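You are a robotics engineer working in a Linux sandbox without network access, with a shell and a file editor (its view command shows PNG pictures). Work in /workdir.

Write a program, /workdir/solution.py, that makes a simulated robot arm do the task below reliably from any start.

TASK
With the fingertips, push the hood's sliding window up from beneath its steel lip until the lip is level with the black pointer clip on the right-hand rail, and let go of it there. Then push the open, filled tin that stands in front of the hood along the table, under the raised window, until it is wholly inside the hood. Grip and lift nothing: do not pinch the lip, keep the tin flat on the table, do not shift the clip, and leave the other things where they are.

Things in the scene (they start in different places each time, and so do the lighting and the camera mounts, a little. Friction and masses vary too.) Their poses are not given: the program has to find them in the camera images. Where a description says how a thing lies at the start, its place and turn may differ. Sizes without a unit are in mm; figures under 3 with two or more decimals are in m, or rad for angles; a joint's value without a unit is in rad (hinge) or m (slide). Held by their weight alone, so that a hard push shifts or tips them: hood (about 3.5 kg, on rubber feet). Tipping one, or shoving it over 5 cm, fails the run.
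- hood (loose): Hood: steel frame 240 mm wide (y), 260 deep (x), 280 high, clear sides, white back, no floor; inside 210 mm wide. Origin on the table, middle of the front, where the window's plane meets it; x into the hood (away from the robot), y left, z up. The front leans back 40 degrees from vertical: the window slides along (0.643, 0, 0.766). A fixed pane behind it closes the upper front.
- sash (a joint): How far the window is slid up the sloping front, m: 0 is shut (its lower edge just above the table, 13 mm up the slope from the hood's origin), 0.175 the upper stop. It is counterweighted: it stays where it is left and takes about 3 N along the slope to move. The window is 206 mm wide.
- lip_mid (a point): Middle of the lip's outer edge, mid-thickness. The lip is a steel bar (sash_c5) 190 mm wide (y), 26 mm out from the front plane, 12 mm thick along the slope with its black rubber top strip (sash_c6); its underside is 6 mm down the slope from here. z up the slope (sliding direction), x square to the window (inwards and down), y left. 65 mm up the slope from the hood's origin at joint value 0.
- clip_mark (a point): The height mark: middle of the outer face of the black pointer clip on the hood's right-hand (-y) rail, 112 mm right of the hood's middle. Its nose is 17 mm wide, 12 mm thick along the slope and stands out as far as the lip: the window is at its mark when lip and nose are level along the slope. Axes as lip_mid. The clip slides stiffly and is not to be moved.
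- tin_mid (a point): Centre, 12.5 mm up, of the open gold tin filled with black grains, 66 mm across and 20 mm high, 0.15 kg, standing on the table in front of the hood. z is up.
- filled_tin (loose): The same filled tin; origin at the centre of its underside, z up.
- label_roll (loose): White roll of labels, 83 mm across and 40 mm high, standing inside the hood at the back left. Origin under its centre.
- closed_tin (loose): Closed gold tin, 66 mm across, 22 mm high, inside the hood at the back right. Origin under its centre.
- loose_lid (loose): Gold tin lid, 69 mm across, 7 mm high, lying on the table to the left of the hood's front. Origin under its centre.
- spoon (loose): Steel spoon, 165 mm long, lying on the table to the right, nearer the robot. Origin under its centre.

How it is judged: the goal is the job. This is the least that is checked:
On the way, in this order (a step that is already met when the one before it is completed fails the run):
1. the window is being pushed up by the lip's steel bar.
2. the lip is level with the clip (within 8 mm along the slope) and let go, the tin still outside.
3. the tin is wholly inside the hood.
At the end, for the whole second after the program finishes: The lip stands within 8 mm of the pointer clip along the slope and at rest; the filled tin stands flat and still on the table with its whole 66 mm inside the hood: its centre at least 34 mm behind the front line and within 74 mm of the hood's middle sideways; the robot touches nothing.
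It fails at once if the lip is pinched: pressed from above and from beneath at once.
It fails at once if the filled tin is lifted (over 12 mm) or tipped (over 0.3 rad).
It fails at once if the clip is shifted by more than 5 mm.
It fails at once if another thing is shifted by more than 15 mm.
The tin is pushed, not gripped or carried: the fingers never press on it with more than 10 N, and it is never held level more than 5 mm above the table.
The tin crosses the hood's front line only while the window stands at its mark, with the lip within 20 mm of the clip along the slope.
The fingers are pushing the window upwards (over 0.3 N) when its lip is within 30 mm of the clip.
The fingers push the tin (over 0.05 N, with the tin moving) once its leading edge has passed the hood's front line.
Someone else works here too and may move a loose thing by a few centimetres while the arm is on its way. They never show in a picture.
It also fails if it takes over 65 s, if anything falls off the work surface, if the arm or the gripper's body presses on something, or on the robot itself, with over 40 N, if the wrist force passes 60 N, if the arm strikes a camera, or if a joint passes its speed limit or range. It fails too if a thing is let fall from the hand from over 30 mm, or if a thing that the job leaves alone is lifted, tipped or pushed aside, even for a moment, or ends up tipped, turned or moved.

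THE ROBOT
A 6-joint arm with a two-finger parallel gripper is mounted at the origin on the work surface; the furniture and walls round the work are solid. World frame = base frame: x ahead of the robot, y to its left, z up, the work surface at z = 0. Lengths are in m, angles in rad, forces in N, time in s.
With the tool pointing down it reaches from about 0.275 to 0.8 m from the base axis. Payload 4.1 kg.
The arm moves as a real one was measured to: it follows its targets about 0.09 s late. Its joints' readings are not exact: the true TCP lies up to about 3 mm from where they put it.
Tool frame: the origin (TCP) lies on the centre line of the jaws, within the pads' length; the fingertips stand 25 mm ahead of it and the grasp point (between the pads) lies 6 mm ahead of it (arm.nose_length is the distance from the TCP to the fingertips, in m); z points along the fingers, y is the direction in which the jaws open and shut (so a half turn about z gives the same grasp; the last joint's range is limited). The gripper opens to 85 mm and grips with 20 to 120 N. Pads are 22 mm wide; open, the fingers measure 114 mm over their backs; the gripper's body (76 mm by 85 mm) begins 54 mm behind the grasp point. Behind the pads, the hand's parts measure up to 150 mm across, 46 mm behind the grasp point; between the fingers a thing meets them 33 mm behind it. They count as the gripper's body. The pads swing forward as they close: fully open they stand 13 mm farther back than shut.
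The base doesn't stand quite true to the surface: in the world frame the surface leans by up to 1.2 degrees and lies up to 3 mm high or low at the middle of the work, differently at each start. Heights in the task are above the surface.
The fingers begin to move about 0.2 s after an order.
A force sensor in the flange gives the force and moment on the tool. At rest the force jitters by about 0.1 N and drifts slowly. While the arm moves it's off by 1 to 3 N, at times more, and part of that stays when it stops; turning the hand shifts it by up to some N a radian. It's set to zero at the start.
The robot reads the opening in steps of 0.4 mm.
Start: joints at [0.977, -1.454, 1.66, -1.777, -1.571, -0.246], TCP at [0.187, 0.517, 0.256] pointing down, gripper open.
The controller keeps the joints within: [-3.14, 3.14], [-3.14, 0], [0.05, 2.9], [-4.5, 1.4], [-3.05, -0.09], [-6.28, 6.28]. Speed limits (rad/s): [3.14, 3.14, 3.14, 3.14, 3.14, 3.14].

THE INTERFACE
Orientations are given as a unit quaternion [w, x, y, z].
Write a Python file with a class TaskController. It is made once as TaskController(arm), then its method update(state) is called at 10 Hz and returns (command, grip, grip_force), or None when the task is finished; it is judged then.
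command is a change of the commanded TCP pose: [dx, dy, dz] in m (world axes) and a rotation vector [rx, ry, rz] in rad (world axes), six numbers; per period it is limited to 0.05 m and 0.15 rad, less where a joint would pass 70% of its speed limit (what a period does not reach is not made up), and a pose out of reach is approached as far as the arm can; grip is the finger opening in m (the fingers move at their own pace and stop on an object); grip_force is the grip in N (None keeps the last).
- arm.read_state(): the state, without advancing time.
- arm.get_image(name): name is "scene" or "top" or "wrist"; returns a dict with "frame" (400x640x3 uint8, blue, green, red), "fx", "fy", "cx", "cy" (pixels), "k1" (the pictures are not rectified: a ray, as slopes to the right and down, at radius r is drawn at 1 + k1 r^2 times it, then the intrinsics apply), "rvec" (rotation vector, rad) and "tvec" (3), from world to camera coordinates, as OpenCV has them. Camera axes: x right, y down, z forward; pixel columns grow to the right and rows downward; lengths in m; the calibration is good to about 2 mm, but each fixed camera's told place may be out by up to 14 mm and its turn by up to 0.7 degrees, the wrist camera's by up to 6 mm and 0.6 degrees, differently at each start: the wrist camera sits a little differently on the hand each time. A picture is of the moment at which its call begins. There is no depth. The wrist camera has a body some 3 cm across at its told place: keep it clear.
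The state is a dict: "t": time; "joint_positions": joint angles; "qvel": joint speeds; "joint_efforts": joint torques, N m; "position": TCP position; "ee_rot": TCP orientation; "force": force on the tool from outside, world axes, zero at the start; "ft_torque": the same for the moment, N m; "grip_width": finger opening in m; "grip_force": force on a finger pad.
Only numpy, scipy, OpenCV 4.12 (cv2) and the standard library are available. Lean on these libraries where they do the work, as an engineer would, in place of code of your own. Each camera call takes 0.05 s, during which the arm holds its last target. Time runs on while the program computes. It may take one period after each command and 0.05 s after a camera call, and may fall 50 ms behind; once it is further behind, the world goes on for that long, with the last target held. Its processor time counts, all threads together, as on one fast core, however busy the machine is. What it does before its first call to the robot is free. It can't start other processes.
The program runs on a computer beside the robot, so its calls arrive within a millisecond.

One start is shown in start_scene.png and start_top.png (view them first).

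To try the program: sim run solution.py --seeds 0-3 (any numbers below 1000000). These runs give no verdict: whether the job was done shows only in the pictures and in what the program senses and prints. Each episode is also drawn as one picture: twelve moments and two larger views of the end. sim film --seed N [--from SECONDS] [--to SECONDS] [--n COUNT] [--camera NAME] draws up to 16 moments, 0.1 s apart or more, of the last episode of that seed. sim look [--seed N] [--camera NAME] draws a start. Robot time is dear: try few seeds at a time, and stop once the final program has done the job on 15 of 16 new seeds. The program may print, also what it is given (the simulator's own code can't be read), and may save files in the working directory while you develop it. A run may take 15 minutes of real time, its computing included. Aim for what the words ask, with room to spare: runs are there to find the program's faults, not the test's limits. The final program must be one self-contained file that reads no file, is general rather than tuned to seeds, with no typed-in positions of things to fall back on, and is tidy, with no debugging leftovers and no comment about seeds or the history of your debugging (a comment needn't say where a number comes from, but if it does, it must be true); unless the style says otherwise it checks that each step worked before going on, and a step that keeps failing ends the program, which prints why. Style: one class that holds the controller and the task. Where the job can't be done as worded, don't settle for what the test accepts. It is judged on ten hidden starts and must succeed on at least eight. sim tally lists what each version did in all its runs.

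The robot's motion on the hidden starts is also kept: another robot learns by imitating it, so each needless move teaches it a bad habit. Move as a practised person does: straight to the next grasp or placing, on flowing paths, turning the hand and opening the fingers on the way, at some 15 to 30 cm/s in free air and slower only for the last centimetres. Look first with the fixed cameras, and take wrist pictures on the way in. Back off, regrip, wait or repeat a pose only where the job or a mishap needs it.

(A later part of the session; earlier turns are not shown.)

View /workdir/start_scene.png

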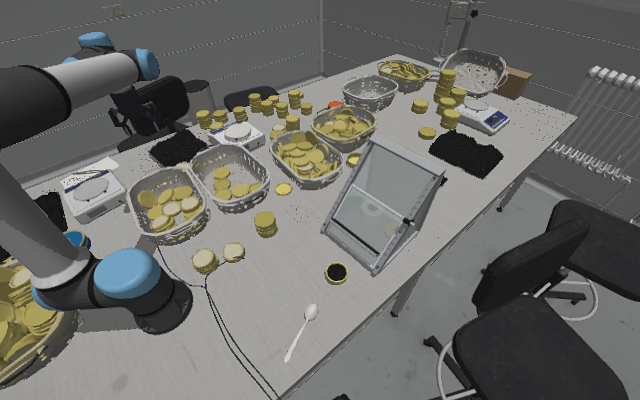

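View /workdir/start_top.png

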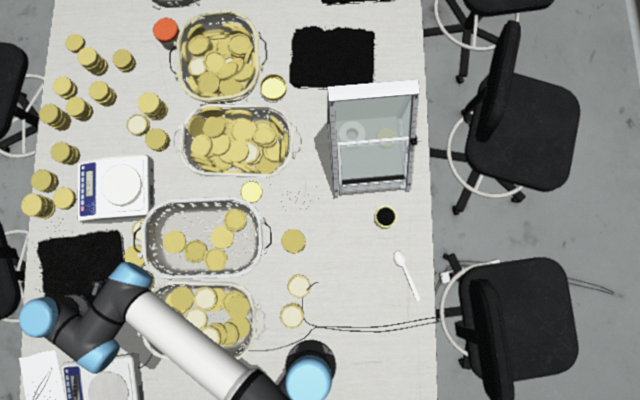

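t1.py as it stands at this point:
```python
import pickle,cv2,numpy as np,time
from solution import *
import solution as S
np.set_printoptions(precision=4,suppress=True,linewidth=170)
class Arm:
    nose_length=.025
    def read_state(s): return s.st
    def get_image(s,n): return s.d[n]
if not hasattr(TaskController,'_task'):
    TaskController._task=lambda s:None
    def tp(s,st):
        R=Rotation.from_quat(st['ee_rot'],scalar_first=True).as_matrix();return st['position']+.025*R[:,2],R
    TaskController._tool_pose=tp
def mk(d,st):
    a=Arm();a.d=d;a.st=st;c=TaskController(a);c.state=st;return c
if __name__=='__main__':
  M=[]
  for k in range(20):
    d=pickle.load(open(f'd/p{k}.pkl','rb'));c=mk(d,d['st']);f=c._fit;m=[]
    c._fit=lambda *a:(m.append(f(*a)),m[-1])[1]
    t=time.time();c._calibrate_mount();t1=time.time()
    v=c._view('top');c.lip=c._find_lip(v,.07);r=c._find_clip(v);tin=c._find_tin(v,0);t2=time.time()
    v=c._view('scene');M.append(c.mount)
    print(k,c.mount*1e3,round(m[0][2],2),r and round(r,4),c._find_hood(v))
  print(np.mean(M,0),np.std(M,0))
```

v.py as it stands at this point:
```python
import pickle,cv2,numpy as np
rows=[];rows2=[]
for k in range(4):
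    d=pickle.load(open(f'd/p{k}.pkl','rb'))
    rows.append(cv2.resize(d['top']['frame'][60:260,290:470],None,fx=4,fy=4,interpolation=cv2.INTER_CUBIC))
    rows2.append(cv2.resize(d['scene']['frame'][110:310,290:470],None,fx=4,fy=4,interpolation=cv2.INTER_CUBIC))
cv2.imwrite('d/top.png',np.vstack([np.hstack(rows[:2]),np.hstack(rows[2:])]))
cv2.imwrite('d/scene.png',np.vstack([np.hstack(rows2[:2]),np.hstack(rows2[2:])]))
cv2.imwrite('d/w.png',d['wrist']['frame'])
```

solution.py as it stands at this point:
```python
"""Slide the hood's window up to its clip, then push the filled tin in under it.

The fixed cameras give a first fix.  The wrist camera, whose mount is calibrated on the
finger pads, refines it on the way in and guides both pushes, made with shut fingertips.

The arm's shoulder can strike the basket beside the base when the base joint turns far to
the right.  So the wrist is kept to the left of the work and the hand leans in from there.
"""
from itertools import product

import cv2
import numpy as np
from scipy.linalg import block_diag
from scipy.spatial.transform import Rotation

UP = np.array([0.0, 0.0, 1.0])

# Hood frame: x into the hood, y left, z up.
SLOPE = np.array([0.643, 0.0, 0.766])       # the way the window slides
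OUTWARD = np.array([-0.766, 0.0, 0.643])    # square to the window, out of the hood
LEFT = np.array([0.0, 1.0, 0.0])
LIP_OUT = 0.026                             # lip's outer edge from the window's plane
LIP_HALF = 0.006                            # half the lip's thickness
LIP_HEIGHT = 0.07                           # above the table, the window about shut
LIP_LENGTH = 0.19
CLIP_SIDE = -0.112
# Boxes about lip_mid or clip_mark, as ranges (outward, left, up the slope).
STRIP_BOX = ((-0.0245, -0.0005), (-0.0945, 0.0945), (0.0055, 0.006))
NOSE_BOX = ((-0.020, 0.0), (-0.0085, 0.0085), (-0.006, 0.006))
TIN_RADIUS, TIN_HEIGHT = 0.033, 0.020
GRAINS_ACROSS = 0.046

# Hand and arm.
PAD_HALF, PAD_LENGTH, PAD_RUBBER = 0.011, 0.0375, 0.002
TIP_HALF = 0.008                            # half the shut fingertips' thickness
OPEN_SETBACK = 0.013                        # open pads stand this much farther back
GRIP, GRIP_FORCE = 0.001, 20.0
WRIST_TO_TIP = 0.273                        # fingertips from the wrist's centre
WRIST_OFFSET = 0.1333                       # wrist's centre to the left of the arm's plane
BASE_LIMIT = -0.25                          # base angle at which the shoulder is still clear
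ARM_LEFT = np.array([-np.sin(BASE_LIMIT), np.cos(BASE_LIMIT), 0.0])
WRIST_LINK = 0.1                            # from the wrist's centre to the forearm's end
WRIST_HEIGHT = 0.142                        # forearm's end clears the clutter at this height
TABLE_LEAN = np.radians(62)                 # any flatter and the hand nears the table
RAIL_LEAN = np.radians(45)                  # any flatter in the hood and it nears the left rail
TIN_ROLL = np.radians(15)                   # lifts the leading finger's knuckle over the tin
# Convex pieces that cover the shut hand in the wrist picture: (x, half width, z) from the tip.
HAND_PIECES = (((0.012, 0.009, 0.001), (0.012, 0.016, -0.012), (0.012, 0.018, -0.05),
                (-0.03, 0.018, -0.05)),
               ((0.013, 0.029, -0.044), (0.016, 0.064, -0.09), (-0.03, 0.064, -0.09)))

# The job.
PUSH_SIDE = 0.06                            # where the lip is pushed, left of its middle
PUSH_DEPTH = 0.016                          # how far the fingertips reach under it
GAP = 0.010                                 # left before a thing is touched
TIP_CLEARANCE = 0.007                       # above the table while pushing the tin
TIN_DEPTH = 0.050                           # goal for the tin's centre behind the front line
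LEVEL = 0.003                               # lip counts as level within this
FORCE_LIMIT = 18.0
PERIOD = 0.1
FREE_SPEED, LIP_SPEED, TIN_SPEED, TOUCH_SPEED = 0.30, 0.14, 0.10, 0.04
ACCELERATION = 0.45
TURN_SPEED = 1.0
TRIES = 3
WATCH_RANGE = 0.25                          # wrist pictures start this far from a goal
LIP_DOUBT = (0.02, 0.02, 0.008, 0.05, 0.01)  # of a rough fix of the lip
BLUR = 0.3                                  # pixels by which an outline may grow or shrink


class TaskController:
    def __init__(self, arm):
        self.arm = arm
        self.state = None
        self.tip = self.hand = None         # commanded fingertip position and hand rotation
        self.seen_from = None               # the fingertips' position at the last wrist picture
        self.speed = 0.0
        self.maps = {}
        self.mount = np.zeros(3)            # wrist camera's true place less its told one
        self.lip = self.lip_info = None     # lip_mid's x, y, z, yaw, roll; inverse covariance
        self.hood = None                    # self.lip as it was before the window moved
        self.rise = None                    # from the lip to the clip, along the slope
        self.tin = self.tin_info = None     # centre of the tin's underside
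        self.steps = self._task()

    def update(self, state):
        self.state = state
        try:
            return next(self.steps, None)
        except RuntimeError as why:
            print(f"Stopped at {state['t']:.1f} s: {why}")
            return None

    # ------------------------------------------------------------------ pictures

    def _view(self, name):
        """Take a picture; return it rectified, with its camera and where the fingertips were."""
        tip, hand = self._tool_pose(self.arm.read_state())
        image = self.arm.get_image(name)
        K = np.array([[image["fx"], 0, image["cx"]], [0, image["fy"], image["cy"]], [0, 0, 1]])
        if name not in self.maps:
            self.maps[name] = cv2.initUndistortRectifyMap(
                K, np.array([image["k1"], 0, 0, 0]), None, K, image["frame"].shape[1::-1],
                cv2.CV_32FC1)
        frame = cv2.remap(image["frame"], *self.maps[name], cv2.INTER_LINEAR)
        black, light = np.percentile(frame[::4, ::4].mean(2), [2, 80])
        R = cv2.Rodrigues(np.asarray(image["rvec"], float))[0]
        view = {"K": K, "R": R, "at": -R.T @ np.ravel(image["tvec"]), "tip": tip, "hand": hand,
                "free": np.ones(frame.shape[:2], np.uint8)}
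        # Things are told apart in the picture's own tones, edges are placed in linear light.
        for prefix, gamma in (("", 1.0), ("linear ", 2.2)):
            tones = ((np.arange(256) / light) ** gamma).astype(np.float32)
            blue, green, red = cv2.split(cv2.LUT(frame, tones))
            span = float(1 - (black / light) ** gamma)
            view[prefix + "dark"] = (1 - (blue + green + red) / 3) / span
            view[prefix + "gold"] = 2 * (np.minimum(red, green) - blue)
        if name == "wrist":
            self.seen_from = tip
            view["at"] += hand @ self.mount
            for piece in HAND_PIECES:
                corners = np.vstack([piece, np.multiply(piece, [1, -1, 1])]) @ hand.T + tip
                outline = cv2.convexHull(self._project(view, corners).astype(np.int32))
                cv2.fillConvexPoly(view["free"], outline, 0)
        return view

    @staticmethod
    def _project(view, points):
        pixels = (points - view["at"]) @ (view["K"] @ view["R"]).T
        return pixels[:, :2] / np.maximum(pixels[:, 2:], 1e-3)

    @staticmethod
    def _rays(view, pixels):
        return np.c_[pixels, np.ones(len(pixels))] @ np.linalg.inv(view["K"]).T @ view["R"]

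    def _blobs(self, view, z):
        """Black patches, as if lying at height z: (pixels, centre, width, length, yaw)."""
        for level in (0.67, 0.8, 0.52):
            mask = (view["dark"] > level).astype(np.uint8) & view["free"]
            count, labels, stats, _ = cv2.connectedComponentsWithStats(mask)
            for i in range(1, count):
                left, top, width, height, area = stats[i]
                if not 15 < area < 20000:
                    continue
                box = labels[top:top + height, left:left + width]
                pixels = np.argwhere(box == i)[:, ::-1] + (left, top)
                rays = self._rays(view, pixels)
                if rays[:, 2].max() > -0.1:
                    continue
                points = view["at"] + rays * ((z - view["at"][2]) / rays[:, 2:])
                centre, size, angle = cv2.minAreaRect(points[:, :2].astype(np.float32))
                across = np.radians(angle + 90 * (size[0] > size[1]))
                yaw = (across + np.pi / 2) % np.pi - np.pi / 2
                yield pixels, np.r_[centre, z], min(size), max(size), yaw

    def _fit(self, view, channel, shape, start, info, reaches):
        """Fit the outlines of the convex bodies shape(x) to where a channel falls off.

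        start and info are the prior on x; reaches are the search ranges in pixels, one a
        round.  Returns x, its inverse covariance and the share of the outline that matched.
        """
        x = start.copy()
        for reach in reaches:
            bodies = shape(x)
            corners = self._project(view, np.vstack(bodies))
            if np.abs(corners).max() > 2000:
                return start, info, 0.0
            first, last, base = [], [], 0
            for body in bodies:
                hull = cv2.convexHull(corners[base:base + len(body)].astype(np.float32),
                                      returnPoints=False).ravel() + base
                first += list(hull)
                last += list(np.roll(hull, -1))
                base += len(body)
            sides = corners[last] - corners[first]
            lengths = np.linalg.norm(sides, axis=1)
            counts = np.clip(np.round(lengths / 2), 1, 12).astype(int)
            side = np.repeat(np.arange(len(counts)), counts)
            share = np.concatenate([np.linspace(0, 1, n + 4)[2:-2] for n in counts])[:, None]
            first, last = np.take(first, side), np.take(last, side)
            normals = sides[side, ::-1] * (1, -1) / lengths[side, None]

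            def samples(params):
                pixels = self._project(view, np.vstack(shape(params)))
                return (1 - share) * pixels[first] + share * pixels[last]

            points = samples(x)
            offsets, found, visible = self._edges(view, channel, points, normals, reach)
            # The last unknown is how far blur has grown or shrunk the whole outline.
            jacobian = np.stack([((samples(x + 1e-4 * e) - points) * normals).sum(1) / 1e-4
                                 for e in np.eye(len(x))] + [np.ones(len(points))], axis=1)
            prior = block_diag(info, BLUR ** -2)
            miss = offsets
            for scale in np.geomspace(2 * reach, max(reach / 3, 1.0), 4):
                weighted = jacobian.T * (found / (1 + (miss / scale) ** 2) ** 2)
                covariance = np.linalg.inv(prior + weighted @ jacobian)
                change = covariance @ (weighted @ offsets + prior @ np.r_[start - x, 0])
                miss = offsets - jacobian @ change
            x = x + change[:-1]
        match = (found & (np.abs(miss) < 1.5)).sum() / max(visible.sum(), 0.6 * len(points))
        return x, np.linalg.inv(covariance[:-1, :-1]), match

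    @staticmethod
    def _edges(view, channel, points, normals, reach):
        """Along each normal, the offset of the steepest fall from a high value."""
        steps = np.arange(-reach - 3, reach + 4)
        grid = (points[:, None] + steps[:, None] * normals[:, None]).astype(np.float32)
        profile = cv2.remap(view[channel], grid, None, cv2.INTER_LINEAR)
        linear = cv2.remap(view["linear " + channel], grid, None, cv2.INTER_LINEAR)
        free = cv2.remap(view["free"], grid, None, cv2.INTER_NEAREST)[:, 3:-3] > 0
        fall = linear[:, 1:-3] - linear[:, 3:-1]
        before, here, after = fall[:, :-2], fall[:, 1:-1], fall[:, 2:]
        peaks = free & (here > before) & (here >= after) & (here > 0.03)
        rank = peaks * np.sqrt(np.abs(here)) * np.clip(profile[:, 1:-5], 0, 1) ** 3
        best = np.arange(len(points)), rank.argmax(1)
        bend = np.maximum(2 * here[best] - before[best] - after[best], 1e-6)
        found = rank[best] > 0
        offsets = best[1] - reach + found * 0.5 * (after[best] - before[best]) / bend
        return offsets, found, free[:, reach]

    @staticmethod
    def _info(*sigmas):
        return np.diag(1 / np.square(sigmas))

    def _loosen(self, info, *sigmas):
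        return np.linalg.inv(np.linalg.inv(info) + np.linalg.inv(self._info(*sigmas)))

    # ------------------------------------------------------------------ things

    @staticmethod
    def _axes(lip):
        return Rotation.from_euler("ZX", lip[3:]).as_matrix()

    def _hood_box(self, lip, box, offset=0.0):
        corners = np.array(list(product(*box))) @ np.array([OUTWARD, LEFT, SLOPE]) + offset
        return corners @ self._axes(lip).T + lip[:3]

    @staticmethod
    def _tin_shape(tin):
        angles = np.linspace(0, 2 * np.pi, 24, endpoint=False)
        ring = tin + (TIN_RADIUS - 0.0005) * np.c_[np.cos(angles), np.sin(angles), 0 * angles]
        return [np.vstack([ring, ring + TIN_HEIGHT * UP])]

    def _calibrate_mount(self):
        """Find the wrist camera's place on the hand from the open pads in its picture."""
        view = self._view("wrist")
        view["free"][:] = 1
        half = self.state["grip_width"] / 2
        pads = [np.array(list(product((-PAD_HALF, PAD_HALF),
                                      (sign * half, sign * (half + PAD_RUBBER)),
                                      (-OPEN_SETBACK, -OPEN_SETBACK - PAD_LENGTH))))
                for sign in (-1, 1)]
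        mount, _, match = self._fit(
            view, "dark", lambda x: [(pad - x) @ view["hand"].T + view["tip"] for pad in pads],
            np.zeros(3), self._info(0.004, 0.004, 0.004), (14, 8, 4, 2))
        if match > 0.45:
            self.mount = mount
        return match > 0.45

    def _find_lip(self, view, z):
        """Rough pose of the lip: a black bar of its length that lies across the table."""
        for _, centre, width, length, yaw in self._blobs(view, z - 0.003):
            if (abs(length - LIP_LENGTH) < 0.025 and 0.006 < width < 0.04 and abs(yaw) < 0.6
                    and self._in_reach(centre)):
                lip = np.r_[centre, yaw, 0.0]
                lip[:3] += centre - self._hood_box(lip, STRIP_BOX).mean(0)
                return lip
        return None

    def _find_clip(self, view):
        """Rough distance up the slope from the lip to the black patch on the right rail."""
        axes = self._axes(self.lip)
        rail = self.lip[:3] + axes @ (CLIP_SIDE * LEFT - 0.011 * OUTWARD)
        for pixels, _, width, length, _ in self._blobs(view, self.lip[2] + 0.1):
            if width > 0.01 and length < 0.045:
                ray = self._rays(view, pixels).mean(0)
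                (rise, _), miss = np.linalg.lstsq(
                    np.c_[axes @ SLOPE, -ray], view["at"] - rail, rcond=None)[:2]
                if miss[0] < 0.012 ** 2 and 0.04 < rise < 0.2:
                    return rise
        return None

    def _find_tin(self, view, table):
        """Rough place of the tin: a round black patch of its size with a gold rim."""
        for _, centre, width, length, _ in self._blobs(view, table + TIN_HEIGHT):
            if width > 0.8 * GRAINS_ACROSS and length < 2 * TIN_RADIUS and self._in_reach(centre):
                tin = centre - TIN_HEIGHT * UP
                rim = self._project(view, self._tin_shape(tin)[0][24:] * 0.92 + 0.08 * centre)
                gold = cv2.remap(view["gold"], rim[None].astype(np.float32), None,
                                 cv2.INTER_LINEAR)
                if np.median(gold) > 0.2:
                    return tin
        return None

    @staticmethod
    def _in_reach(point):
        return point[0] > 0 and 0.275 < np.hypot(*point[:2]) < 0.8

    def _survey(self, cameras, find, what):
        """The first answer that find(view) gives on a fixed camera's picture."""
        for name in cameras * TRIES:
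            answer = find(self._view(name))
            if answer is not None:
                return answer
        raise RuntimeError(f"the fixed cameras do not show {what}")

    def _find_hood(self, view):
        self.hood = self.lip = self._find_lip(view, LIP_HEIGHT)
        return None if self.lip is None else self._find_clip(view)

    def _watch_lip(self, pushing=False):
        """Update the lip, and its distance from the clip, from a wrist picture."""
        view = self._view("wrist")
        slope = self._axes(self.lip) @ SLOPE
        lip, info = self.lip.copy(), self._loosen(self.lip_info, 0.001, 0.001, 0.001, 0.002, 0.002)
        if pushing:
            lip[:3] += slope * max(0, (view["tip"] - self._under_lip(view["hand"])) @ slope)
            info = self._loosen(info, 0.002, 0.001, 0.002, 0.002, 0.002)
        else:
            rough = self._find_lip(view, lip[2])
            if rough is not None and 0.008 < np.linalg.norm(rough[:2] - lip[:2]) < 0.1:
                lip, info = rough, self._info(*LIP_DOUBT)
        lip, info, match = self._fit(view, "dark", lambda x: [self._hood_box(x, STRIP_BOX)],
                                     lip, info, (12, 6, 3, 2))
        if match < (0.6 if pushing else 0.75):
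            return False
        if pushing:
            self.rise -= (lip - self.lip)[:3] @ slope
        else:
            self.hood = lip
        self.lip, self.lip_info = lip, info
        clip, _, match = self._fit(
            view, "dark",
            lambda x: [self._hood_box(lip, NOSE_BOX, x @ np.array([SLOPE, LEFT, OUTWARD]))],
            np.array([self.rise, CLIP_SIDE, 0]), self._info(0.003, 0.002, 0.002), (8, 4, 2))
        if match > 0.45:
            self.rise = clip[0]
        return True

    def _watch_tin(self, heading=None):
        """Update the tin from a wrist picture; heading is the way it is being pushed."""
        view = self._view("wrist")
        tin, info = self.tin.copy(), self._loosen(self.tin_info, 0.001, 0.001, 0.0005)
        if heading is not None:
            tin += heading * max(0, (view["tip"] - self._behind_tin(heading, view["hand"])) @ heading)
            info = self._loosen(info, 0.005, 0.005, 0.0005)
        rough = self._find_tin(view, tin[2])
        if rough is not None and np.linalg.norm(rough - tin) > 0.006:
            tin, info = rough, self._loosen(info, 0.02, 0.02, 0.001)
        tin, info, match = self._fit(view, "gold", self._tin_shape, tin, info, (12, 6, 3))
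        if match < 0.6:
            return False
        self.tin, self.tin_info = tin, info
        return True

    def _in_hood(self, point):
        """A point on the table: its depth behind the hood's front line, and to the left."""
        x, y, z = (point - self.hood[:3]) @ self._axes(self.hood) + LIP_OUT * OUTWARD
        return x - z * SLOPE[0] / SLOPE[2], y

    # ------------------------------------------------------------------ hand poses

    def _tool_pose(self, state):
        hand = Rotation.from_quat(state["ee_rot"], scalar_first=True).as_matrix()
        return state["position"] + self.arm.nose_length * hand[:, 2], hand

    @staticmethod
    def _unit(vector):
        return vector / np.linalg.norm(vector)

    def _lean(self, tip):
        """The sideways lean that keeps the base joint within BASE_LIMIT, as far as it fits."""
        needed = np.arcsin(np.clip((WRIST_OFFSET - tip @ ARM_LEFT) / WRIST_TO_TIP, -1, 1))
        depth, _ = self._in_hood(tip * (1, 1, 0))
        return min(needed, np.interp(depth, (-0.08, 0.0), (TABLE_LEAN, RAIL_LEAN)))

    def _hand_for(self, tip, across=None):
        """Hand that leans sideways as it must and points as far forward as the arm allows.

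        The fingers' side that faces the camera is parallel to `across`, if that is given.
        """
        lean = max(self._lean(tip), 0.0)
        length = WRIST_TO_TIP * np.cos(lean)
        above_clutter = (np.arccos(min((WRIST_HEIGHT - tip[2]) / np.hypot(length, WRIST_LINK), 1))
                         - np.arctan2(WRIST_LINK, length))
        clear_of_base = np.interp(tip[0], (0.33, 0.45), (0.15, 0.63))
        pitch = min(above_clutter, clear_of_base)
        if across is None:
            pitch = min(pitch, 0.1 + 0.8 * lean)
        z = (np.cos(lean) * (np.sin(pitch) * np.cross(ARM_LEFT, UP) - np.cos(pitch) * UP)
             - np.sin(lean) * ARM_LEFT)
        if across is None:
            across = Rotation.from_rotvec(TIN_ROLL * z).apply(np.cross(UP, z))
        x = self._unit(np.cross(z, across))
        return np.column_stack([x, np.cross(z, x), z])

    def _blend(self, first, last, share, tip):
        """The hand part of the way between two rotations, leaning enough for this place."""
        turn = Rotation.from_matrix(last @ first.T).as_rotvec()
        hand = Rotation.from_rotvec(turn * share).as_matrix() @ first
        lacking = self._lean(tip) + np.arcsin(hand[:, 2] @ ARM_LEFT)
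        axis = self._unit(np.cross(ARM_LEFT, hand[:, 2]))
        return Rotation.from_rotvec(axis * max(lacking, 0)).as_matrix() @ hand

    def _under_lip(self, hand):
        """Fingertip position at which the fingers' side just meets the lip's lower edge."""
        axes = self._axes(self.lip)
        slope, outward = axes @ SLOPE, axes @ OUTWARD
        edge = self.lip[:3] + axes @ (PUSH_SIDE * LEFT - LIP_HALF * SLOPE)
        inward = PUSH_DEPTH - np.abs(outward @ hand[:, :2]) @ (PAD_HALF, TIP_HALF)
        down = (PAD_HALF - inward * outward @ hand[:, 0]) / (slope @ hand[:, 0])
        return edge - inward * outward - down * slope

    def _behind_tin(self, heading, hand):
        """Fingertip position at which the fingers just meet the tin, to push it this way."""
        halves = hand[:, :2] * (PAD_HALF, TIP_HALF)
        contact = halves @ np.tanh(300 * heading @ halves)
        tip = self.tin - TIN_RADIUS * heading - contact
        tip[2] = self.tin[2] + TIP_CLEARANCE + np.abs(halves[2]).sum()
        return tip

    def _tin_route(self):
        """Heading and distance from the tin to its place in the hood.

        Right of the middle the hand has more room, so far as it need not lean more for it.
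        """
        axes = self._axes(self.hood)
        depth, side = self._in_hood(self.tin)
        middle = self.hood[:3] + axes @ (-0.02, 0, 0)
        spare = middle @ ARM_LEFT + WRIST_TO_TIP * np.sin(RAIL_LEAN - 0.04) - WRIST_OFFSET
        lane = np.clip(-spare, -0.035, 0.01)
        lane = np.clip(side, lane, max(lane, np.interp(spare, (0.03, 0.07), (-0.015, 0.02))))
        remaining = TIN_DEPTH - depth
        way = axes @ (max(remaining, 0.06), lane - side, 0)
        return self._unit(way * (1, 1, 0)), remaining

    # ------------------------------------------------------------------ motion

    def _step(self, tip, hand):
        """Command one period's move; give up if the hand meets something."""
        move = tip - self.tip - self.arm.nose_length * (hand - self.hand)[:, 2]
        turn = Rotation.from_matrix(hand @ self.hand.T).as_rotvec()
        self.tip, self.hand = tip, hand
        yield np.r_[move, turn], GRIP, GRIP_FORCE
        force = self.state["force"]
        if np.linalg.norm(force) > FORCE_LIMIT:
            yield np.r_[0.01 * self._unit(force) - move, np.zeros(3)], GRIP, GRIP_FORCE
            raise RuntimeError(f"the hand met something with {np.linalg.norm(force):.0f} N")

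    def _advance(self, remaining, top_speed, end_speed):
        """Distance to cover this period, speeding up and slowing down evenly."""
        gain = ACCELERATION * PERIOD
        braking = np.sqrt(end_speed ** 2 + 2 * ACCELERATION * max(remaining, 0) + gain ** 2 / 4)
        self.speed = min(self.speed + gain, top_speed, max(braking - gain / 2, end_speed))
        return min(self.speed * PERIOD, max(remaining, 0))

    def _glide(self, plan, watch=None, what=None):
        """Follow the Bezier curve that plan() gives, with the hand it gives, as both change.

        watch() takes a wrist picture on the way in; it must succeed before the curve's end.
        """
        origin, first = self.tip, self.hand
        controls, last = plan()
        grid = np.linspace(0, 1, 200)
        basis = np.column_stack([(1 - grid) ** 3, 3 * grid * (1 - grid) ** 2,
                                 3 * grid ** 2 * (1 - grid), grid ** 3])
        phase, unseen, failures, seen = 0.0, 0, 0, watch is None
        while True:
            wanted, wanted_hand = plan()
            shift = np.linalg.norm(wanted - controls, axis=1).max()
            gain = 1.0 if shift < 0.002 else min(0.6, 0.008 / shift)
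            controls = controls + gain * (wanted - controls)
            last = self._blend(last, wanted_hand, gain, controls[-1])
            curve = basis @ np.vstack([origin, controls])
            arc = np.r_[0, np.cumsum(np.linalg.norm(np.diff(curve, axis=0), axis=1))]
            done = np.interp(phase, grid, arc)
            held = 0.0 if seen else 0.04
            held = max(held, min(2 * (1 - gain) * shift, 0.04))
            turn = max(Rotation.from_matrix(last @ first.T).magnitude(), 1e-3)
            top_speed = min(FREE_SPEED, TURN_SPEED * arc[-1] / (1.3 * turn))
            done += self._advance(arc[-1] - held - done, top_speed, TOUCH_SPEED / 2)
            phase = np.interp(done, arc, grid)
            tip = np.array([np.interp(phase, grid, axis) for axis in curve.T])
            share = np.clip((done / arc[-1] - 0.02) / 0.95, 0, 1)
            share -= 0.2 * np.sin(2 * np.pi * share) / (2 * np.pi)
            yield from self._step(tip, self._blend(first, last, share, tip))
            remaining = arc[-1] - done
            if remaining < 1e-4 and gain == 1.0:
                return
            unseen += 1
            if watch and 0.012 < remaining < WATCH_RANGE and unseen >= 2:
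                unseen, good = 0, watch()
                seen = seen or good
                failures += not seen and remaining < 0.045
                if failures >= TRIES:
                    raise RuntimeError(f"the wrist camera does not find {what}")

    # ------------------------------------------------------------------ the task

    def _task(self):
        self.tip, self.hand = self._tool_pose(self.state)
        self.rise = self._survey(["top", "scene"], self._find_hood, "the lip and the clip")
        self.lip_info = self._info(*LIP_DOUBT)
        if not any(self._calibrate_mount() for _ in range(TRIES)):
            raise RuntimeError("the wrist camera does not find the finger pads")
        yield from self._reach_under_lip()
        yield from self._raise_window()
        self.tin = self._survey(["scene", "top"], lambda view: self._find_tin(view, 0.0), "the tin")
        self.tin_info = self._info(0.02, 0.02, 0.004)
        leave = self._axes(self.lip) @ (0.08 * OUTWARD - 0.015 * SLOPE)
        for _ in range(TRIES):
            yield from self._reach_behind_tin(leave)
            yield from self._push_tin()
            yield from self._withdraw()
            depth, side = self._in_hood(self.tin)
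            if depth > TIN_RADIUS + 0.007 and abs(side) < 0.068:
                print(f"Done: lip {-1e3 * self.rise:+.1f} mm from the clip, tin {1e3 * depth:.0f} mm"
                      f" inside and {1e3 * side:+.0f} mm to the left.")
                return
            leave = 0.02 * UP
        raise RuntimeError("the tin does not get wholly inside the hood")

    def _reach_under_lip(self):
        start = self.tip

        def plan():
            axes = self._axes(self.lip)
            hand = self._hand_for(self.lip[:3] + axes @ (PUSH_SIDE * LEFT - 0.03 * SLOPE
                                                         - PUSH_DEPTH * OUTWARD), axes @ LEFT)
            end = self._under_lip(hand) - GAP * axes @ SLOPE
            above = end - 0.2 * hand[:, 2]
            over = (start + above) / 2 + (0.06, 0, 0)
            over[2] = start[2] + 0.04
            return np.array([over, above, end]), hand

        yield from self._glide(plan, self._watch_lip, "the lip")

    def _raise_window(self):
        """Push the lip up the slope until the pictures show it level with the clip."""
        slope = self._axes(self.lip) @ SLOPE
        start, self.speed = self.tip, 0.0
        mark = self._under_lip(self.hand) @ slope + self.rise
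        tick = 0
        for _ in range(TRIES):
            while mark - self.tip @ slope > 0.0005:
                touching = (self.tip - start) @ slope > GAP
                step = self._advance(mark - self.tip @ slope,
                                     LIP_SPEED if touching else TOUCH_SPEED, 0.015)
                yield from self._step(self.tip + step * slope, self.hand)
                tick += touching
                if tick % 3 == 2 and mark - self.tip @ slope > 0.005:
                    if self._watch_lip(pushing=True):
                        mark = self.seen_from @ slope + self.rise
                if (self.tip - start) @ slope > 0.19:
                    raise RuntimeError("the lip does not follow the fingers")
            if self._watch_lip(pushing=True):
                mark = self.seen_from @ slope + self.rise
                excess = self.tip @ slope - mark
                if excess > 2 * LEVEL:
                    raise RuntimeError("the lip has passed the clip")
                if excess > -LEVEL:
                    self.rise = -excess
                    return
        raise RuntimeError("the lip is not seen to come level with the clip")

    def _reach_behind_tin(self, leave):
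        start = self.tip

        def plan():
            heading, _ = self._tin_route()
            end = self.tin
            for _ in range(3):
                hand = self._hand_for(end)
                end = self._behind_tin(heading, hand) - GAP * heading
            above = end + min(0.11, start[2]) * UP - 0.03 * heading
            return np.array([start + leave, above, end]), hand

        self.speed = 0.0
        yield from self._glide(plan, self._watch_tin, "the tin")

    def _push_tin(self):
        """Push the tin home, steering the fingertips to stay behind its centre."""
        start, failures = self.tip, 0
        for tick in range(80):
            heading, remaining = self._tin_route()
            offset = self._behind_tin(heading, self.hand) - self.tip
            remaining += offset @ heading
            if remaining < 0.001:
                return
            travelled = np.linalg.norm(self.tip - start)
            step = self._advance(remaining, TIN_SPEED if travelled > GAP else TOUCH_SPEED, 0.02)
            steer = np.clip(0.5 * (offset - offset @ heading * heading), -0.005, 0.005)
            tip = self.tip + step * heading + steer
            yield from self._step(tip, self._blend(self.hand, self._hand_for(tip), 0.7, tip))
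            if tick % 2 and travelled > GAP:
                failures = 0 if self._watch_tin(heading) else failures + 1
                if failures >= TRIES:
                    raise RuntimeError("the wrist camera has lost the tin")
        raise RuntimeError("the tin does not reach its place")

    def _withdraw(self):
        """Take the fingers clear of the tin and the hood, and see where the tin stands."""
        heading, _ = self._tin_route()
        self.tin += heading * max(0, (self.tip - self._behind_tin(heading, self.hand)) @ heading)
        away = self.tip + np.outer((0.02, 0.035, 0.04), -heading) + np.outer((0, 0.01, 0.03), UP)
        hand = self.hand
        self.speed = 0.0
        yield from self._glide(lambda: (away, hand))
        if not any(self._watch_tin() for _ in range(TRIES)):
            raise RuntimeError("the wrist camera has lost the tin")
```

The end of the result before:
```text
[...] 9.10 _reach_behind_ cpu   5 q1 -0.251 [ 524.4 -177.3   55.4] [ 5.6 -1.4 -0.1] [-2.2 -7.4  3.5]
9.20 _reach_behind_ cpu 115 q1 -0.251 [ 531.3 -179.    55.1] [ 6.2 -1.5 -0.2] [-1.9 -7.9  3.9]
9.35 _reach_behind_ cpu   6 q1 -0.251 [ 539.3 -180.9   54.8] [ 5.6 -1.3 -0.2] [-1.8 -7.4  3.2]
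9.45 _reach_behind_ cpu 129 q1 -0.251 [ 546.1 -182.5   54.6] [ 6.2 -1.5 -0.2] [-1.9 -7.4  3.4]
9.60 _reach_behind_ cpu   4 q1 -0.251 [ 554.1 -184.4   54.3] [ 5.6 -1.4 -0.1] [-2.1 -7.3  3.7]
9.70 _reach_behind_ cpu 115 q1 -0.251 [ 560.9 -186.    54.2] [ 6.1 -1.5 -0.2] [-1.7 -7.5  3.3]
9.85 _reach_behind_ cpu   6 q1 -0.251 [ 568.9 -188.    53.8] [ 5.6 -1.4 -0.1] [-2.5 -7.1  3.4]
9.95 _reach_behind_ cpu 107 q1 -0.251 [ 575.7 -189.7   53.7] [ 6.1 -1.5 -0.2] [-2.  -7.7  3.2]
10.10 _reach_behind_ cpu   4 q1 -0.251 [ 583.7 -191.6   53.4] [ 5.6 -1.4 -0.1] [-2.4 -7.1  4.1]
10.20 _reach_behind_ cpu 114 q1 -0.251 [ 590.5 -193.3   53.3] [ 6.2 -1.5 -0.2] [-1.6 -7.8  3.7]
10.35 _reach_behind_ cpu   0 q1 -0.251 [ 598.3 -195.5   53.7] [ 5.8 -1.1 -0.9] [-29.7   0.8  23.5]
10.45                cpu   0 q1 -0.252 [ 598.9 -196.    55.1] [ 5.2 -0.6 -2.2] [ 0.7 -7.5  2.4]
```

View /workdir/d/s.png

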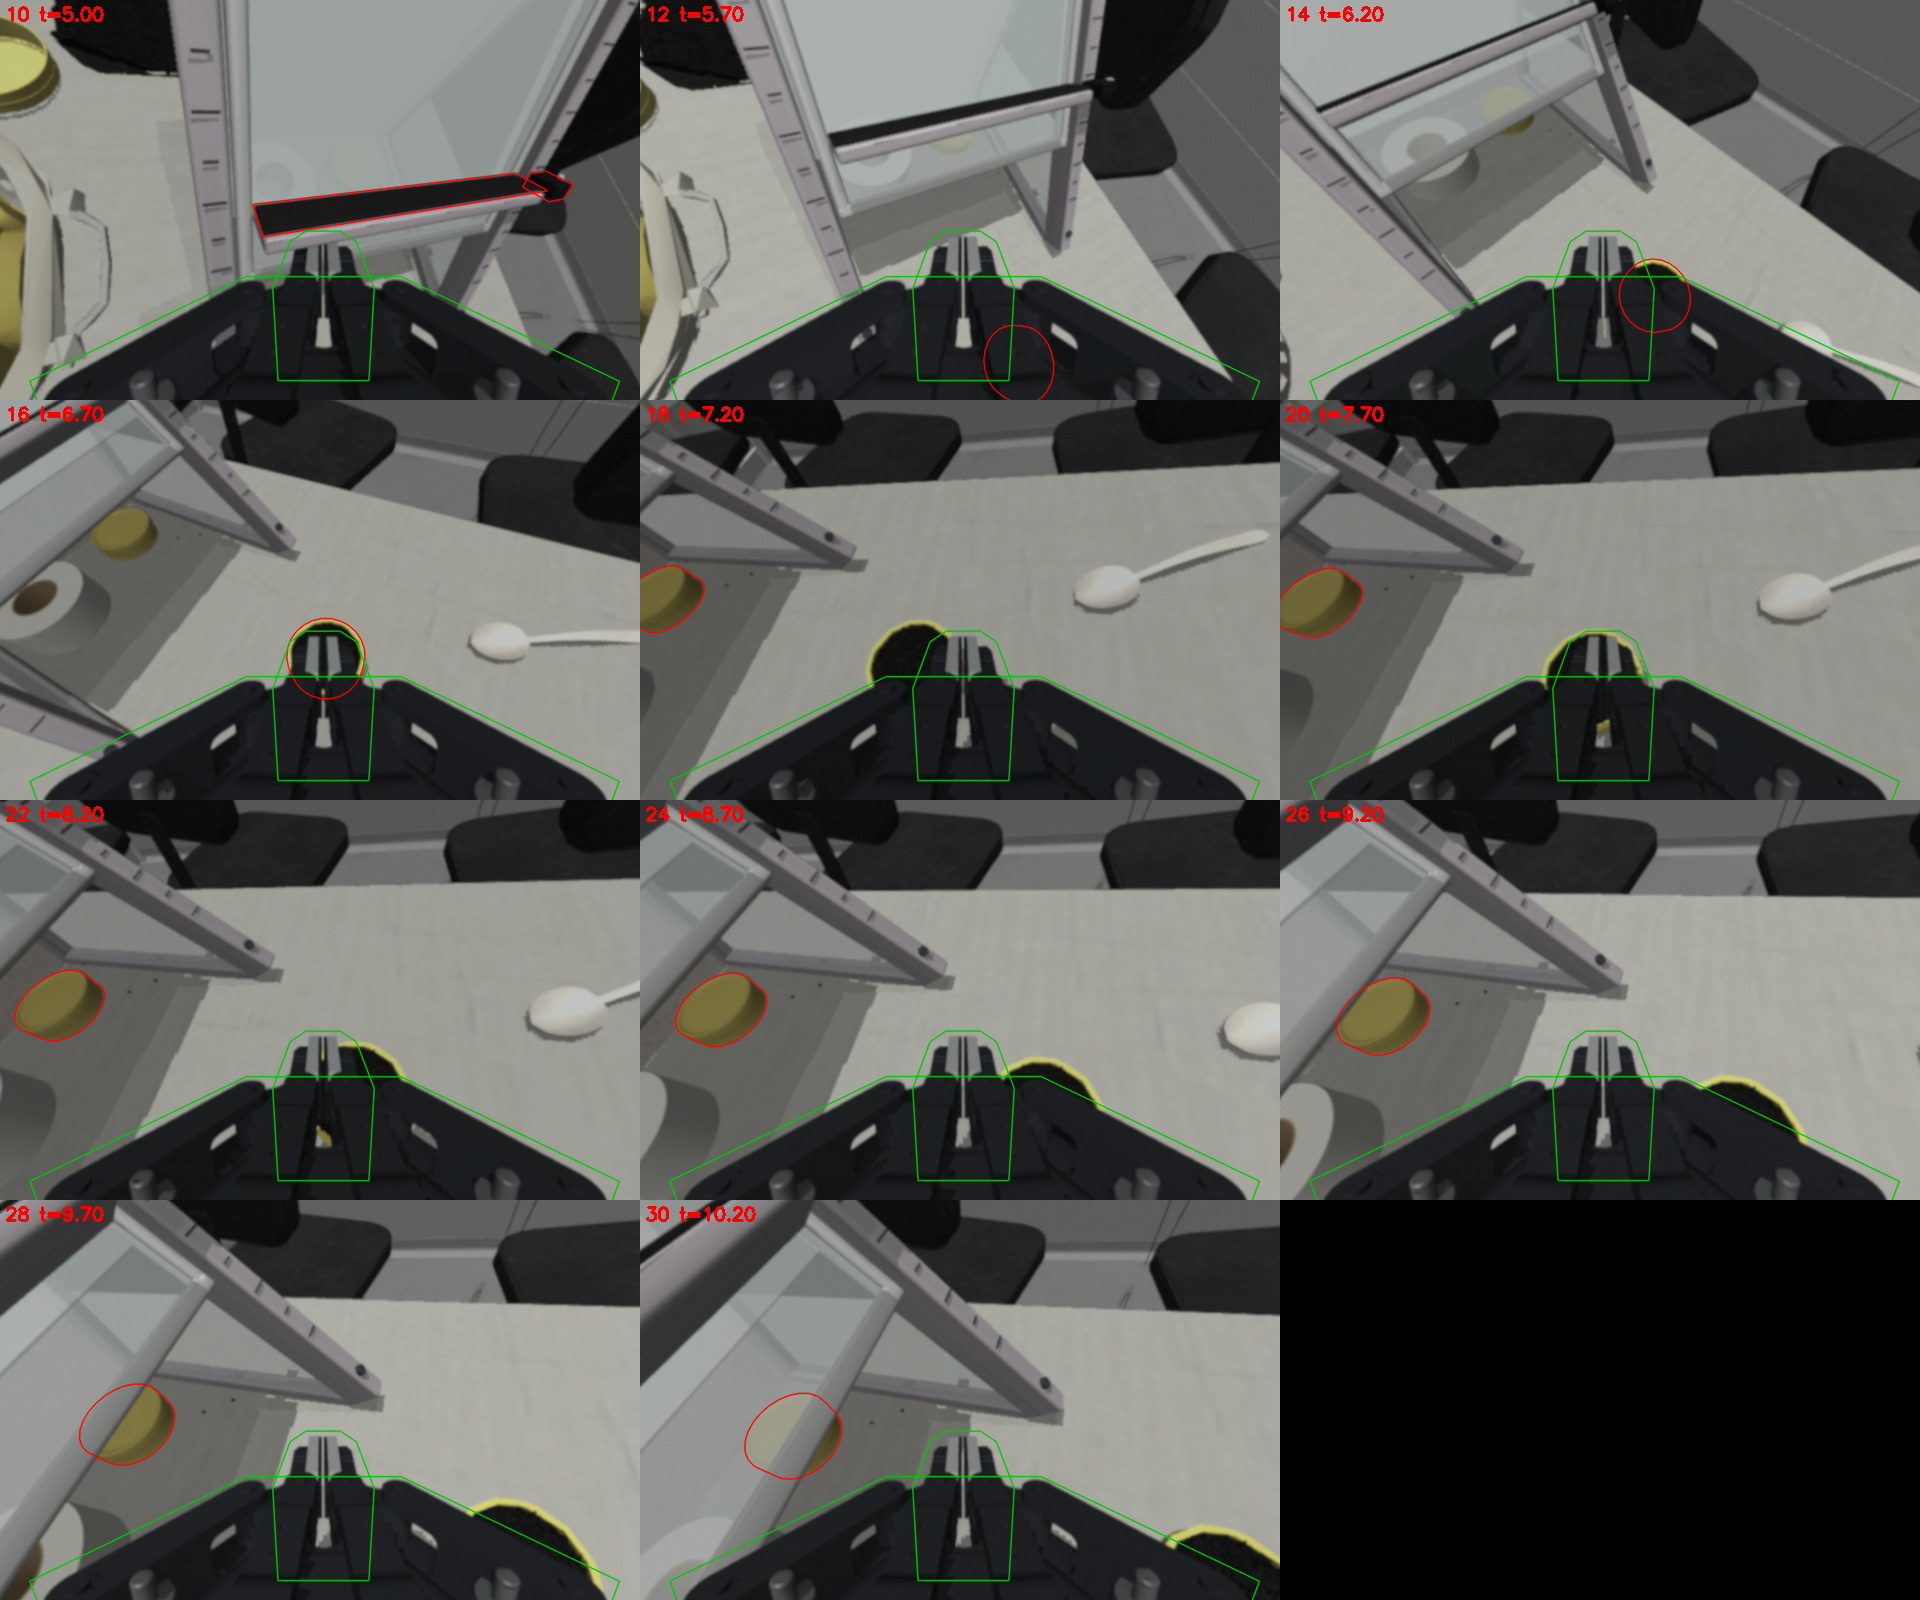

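```bash
cd /workdir; python3 - <<'E'
s=open('solution.py').read()
def rep(a,b):
    global s
    assert s.count(a)==1,(s.count(a),a); s=s.replace(a,b)
def between(a,b,new):
    global s
    i=s.index(a);j=s.index(b,i);s=s[:i]+new+s[j:]
rep("GRAINS_ACROSS = 0.046\n","")
between("    def _find_tin","    def _survey",'''    def _find_tin(self, view, near, span):
        """Rough place of the tin within span of `near`: black grains inside a gold rim."""
        cell = 0.002
        rim = int(TIN_RADIUS / cell)
        half = int(span / cell) + rim
        corner = near + (-half * cell, -half * cell, TIN_HEIGHT)
        warp = view["K"] @ view["R"] @ np.c_[(cell, 0, 0), (0, cell, 0), corner - view["at"]]
        gold, dark, free = (
            cv2.warpPerspective(view[name], warp, (2 * half + 1,) * 2,
                                flags=cv2.INTER_LINEAR | cv2.WARP_INVERSE_MAP).astype(np.float32)
            for name in ("gold", "dark", "free"))
        radius = np.hypot(*np.ogrid[-rim:rim + 1, -rim:rim + 1]) * cell

        def average(values, inner, outer):
            ring = ((inner <= radius) & (radius <= outer)).astype(np.float32)
            total, seen = (cv2.matchTemplate(image, ring, cv2.TM_CCORR)
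                           for image in (values * free, free))
            return total / np.maximum(seen, 0.3 * ring.sum())

        score = (average(np.clip((gold - 0.1) / 0.25, 0, 1), 0.029, 0.032)
                 * average((dark > 0.6) & (gold < 0.15), 0, 0.022))
        _, best, _, place = cv2.minMaxLoc(score)
        return near + np.r_[np.array(place) + rim - half, 0] * cell if best > 0.5 else None

    def _find_tin_before_hood(self, view):
        near = (self.hood[:3] + self._axes(self.hood) @ (-0.13, 0, 0)) * (1, 1, 0)
        return self._find_tin(view, near, 0.15)

''')
rep("""                    and self._in_reach(centre)):""","""                    and centre[0] > 0 and 0.275 < np.hypot(*centre[:2]) < 0.8):""")
rep('''    def _watch_lip(self, pushing=False):
        """Update the lip, and its distance from the clip, from a wrist picture."""
        view = self._view("wrist")
''','''    def _watch_both(self, view):
        self._watch_tin(view)
        return self._watch_lip(view)

    def _watch_lip(self, view, pushing=False):
        """Update the lip, and its distance from the clip, from a wrist picture."""
''')
between("    def _watch_tin(","    def _in_hood",'''    def _watch_tin(self, view, heading=None):
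        """Update the tin from a wrist picture; heading is the way it is being pushed."""
        tin, info = self.tin.copy(), self._loosen(self.tin_info, 0.001, 0.001, 0.0003)
        if heading is not None:
            tin += heading * max(0, (view["tip"] - self._behind_tin(heading, view["hand"])) @ heading)
            info = self._loosen(info, 0.005, 0.005, 0.0005)
        rough = self._find_tin(view, tin, 0.06)
        if rough is None:
            return False
        if np.linalg.norm(rough - tin) > 0.005:
            tin, info = rough, self._loosen(info, 0.02, 0.02, 0.0005)
        tin, info, match = self._fit(view, "gold", self._tin_shape, tin, info, (8, 4, 2))
        if match < 0.55:
            return False
        self.tin, self.tin_info = tin, info
        return True

''')
rep("""            self.seen_from = tip
""","")
rep("        self.seen_from = None               # the fingertips' position at the last wrist picture\n","")
rep("watch() takes a wrist picture on the way in; it must succeed before the curve's end.","watch(view) gets wrist pictures on the way in; it must succeed before the curve's end.")
rep("unseen, good = 0, watch()",'unseen, good = 0, watch(self._view("wrist"))')
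rep("self._glide(plan, self._watch_lip,","self._glide(plan, self._watch_both,")
rep("""                    if self._watch_lip(pushing=True):
                        mark = self.seen_from @ slope + self.rise
""","""                    view = self._view("wrist")
                    if self._watch_lip(view, pushing=True):
                        mark = view["tip"] @ slope + self.rise
""")
rep("""            if self._watch_lip(pushing=True):
                mark = self.seen_from @ slope + self.rise
""","""            view = self._view("wrist")
            if self._watch_lip(view, pushing=True):
                mark = view["tip"] @ slope + self.rise
""")
rep("self._watch_tin(heading) else",'self._watch_tin(self._view("wrist"), heading) else')
rep("any(self._watch_tin() for",'any(self._watch_tin(self._view("wrist")) for')
between('        self.rise = self._survey(','        if not any(self._calib','''        self._survey(["top", "scene"], self._find_all, "the lip, the clip and the tin")
        self.lip_info, self.tin_info = self._info(*LIP_DOUBT), self._info(0.02, 0.02, 0.004)
''')
between("    def _find_hood","    def _watch_both",'''    def _find_all(self, view):
        self.hood = self.lip = self._find_lip(view, LIP_HEIGHT)
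        if self.lip is None:
            return None
        self.rise, self.tin = self._find_clip(view), self._find_tin_before_hood(view)
        return None if self.rise is None else self.tin

''')
between('        self.tin = self._survey(["scene"','        leave = self._axes','''        tin = self._survey(["scene", "top"], self._find_tin_before_hood, "the tin")
        if np.linalg.norm((tin - self.tin)[:2]) > 0.03:     # someone has moved it
            self.tin[:2] = tin[:2]
        self.tin_info = self._loosen(self.tin_info, 0.005, 0.005, 0.001)
''')
rep("above = end + min(0.11, start[2]) * UP - 0.03 * heading","above = end - 0.1 * hand[:, 2] + 0.02 * (UP - heading)")
rep("            if watch and 0.012 < remaining < WATCH_RANGE and","            if watch and 0.012 < remaining < watch_range and")
rep("def _glide(self, plan, watch=None, what=None):","def _glide(self, plan, watch=None, watch_range=0.0, what=None):")
rep('self._watch_both, "the lip")','self._watch_both, 0.27, "the lip")')
rep('self._watch_tin, "the tin")','self._watch_tin, 0.12, "the tin")')
rep("WATCH_RANGE = 0.25                          # wrist pictures start this far from a goal\n","")
open('solution.py','w').write(s)
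E
cat > t5.py <<'E'
from t1 import *
mx=cv2.minMaxLoc;B=[]
def mm(s):r=mx(s);B.append(round(r[1],2));return r
cv2.minMaxLoc=mm
for k in range(20):
    d=pickle.load(open(f'd/p{k}.pkl','rb'));c=mk(d,d['st']);B.clear()
    a=c._find_all(c._view('top'));b=c._find_all(c._view('scene'));print(k,a,b,B)
D=pickle.load(open('d/r6.pkl','rb'))['log'];c=mk({'wrist':D[1]},D[1]['st']);c._calibrate_mount();c._survey=None
c.arm.d={'top':D[0]};c._find_all(c._view('top'));c.tin_info=c._info(.02,.02,.004);c.lip_info=c._info(*LIP_DOUBT)
for i in list(range(2,7))+list(range(12,24)):
    c.arm.d={'wrist':D[i]};c.arm.st=D[i]['st'];t=time.process_time();v=c._view('wrist');t1=time.process_time();B.clear();ok=c._watch_tin(v);t2=time.process_time()
    if i<7:c._watch_lip(v)
    print(i,ok,B,c.tin,np.sqrt(np.diag(np.linalg.inv(c.tin_info))),np.diff([t,t1,t2,time.process_time()]))
E
OMP_NUM_THREADS=1 OPENCV_FOR_THREADS_NUM=1 python3 t5.py
```

```text
0 [ 0.4387 -0.0981  0.    ] [ 0.4293 -0.0955  0.    ] [1.0, 0.98]
1 [ 0.4532 -0.0365  0.    ] [ 0.4694 -0.0572  0.    ] [1.0, 1.0]
2 [ 0.4006 -0.1982  0.    ] [ 0.3816 -0.1931  0.    ] [1.0, 1.0]
3 [ 0.4815 -0.1787  0.    ] [ 0.4786 -0.1667  0.    ] [1.0, 1.0]
4 [ 0.4555 -0.1335  0.    ] [ 0.461  -0.1326  0.    ] [1.0, 1.0]
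5 [ 0.4716 -0.1666  0.    ] [ 0.475  -0.1686  0.    ] [1.0, 1.0]
6 [ 0.4574 -0.1606  0.    ] [ 0.4645 -0.1451  0.    ] [0.99, 1.0]
7 [ 0.4664 -0.0621  0.    ] [ 0.4561 -0.0596  0.    ] [1.0, 1.0]
8 [ 0.3873 -0.2053  0.    ] [ 0.402  -0.2046  0.    ] [1.0, 1.0]
9 [ 0.4492 -0.2366  0.    ] [ 0.4298 -0.234   0.    ] [1.0, 1.0]
10 [ 0.393  -0.1562  0.    ] [ 0.3993 -0.1523  0.    ] [1.0, 0.99]
11 [ 0.4024 -0.1241  0.    ] [ 0.405  -0.1302  0.    ] [1.0, 1.0]
12 [ 0.4776 -0.092   0.    ] [ 0.477  -0.1089  0.    ] [1.0, 1.0]
13 [ 0.4971 -0.1318  0.    ] [ 0.4796 -0.1397  0.    ] [1.0, 1.0]
14 [ 0.434  -0.0955  0.    ] [ 0.4307 -0.0966  0.    ] [1.0, 1.0]
15 [ 0.4009 -0.1673  0.    ] [ 0.3964 -0.1816  0.    ] [0.95, 1.0]
16 [ 0.4172 -0.0699  0.    ] [ 0.4292 -0.0526  0.    ] [1.0, 1.0]
17 [ 0.4068 -0.0996  0.    ] [ 0.4247 -0.099   0.    ] [1.0, 1.0]
18 [ 0.4794 -0.1201  0.    ] [ 0.4836 -0.1345  0.    ] [1.0, 1.0]
19 [ 0.464  -0.1575  0.    ] [ 0.4404 -0.1702  0.    ] [1.0, 1.0]
2 True [1.0] [ 0.4545 -0.1535  0.0029] [0.0003 0.0026 0.0029] [0.0155 0.0142 0.0323]
3 True [1.0] [ 0.4543 -0.1571  0.0002] [0.0004 0.0023 0.0025] [0.0151 0.014  0.0331]
4 True [0.98] [ 0.4553 -0.155   0.0016] [0.0004 0.0019 0.0023] [0.0147 0.0139 0.0323]
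5 False [0.0] [ 0.4553 -0.155   0.0016] [0.0004 0.0019 0.0023] [0.015  0.0027 0.0331]
6 False [0.0] [ 0.4553 -0.155   0.0016] [0.0004 0.0019 0.0023] [0.0153 0.0027 0.0498]
12 False [0.0] [ 0.4553 -0.155   0.0016] [0.0004 0.0019 0.0023] [0.0152 0.0027 0.0001]
13 False [0.0] [ 0.4553 -0.155   0.0016] [0.0004 0.0019 0.0023] [0.014  0.0029 0.0001]
14 False [0.21] [ 0.4553 -0.155   0.0016] [0.0004 0.0019 0.0023] [0.0145 0.0029 0.0001]
15 False [0.67] [ 0.4553 -0.155   0.0016] [0.0004 0.0019 0.0023] [0.0146 0.0143 0.0001]
16 False [0.12] [ 0.4553 -0.155   0.0016] [0.0004 0.0019 0.0023] [0.0152 0.003  0.0001]
17 True [1.0] [ 0.4546 -0.1543  0.0026] [0.0005 0.0005 0.0012] [0.0143 0.0149 0.0001]
18 True [1.0] [ 0.4544 -0.1543  0.0032] [0.0005 0.0005 0.001 ] [0.0151 0.0148 0.0001]
19 True [0.82] [ 0.4543 -0.1542  0.0037] [0.0005 0.0005 0.001 ] [0.0155 0.0147 0.0001]
20 False [0.04] [ 0.4543 -0.1542  0.0037] [0.0005 0.0005 0.001 ] [0.0147 0.0028 0.0001]
21 False [0.02] [ 0.4543 -0.1542  0.0037] [0.0005 0.0005 0.001 ] [0.0143 0.0028 0.0001]
22 False [0.17] [ 0.4543 -0.1542  0.0037] [0.0005 0.0005 0.001 ] [0.0141 0.0029 0.0001]
23 False [0.31] [ 0.4543 -0.1542  0.0037] [0.0005 0.0005 0.001 ] [0.0141 0.003  0.0001]
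```

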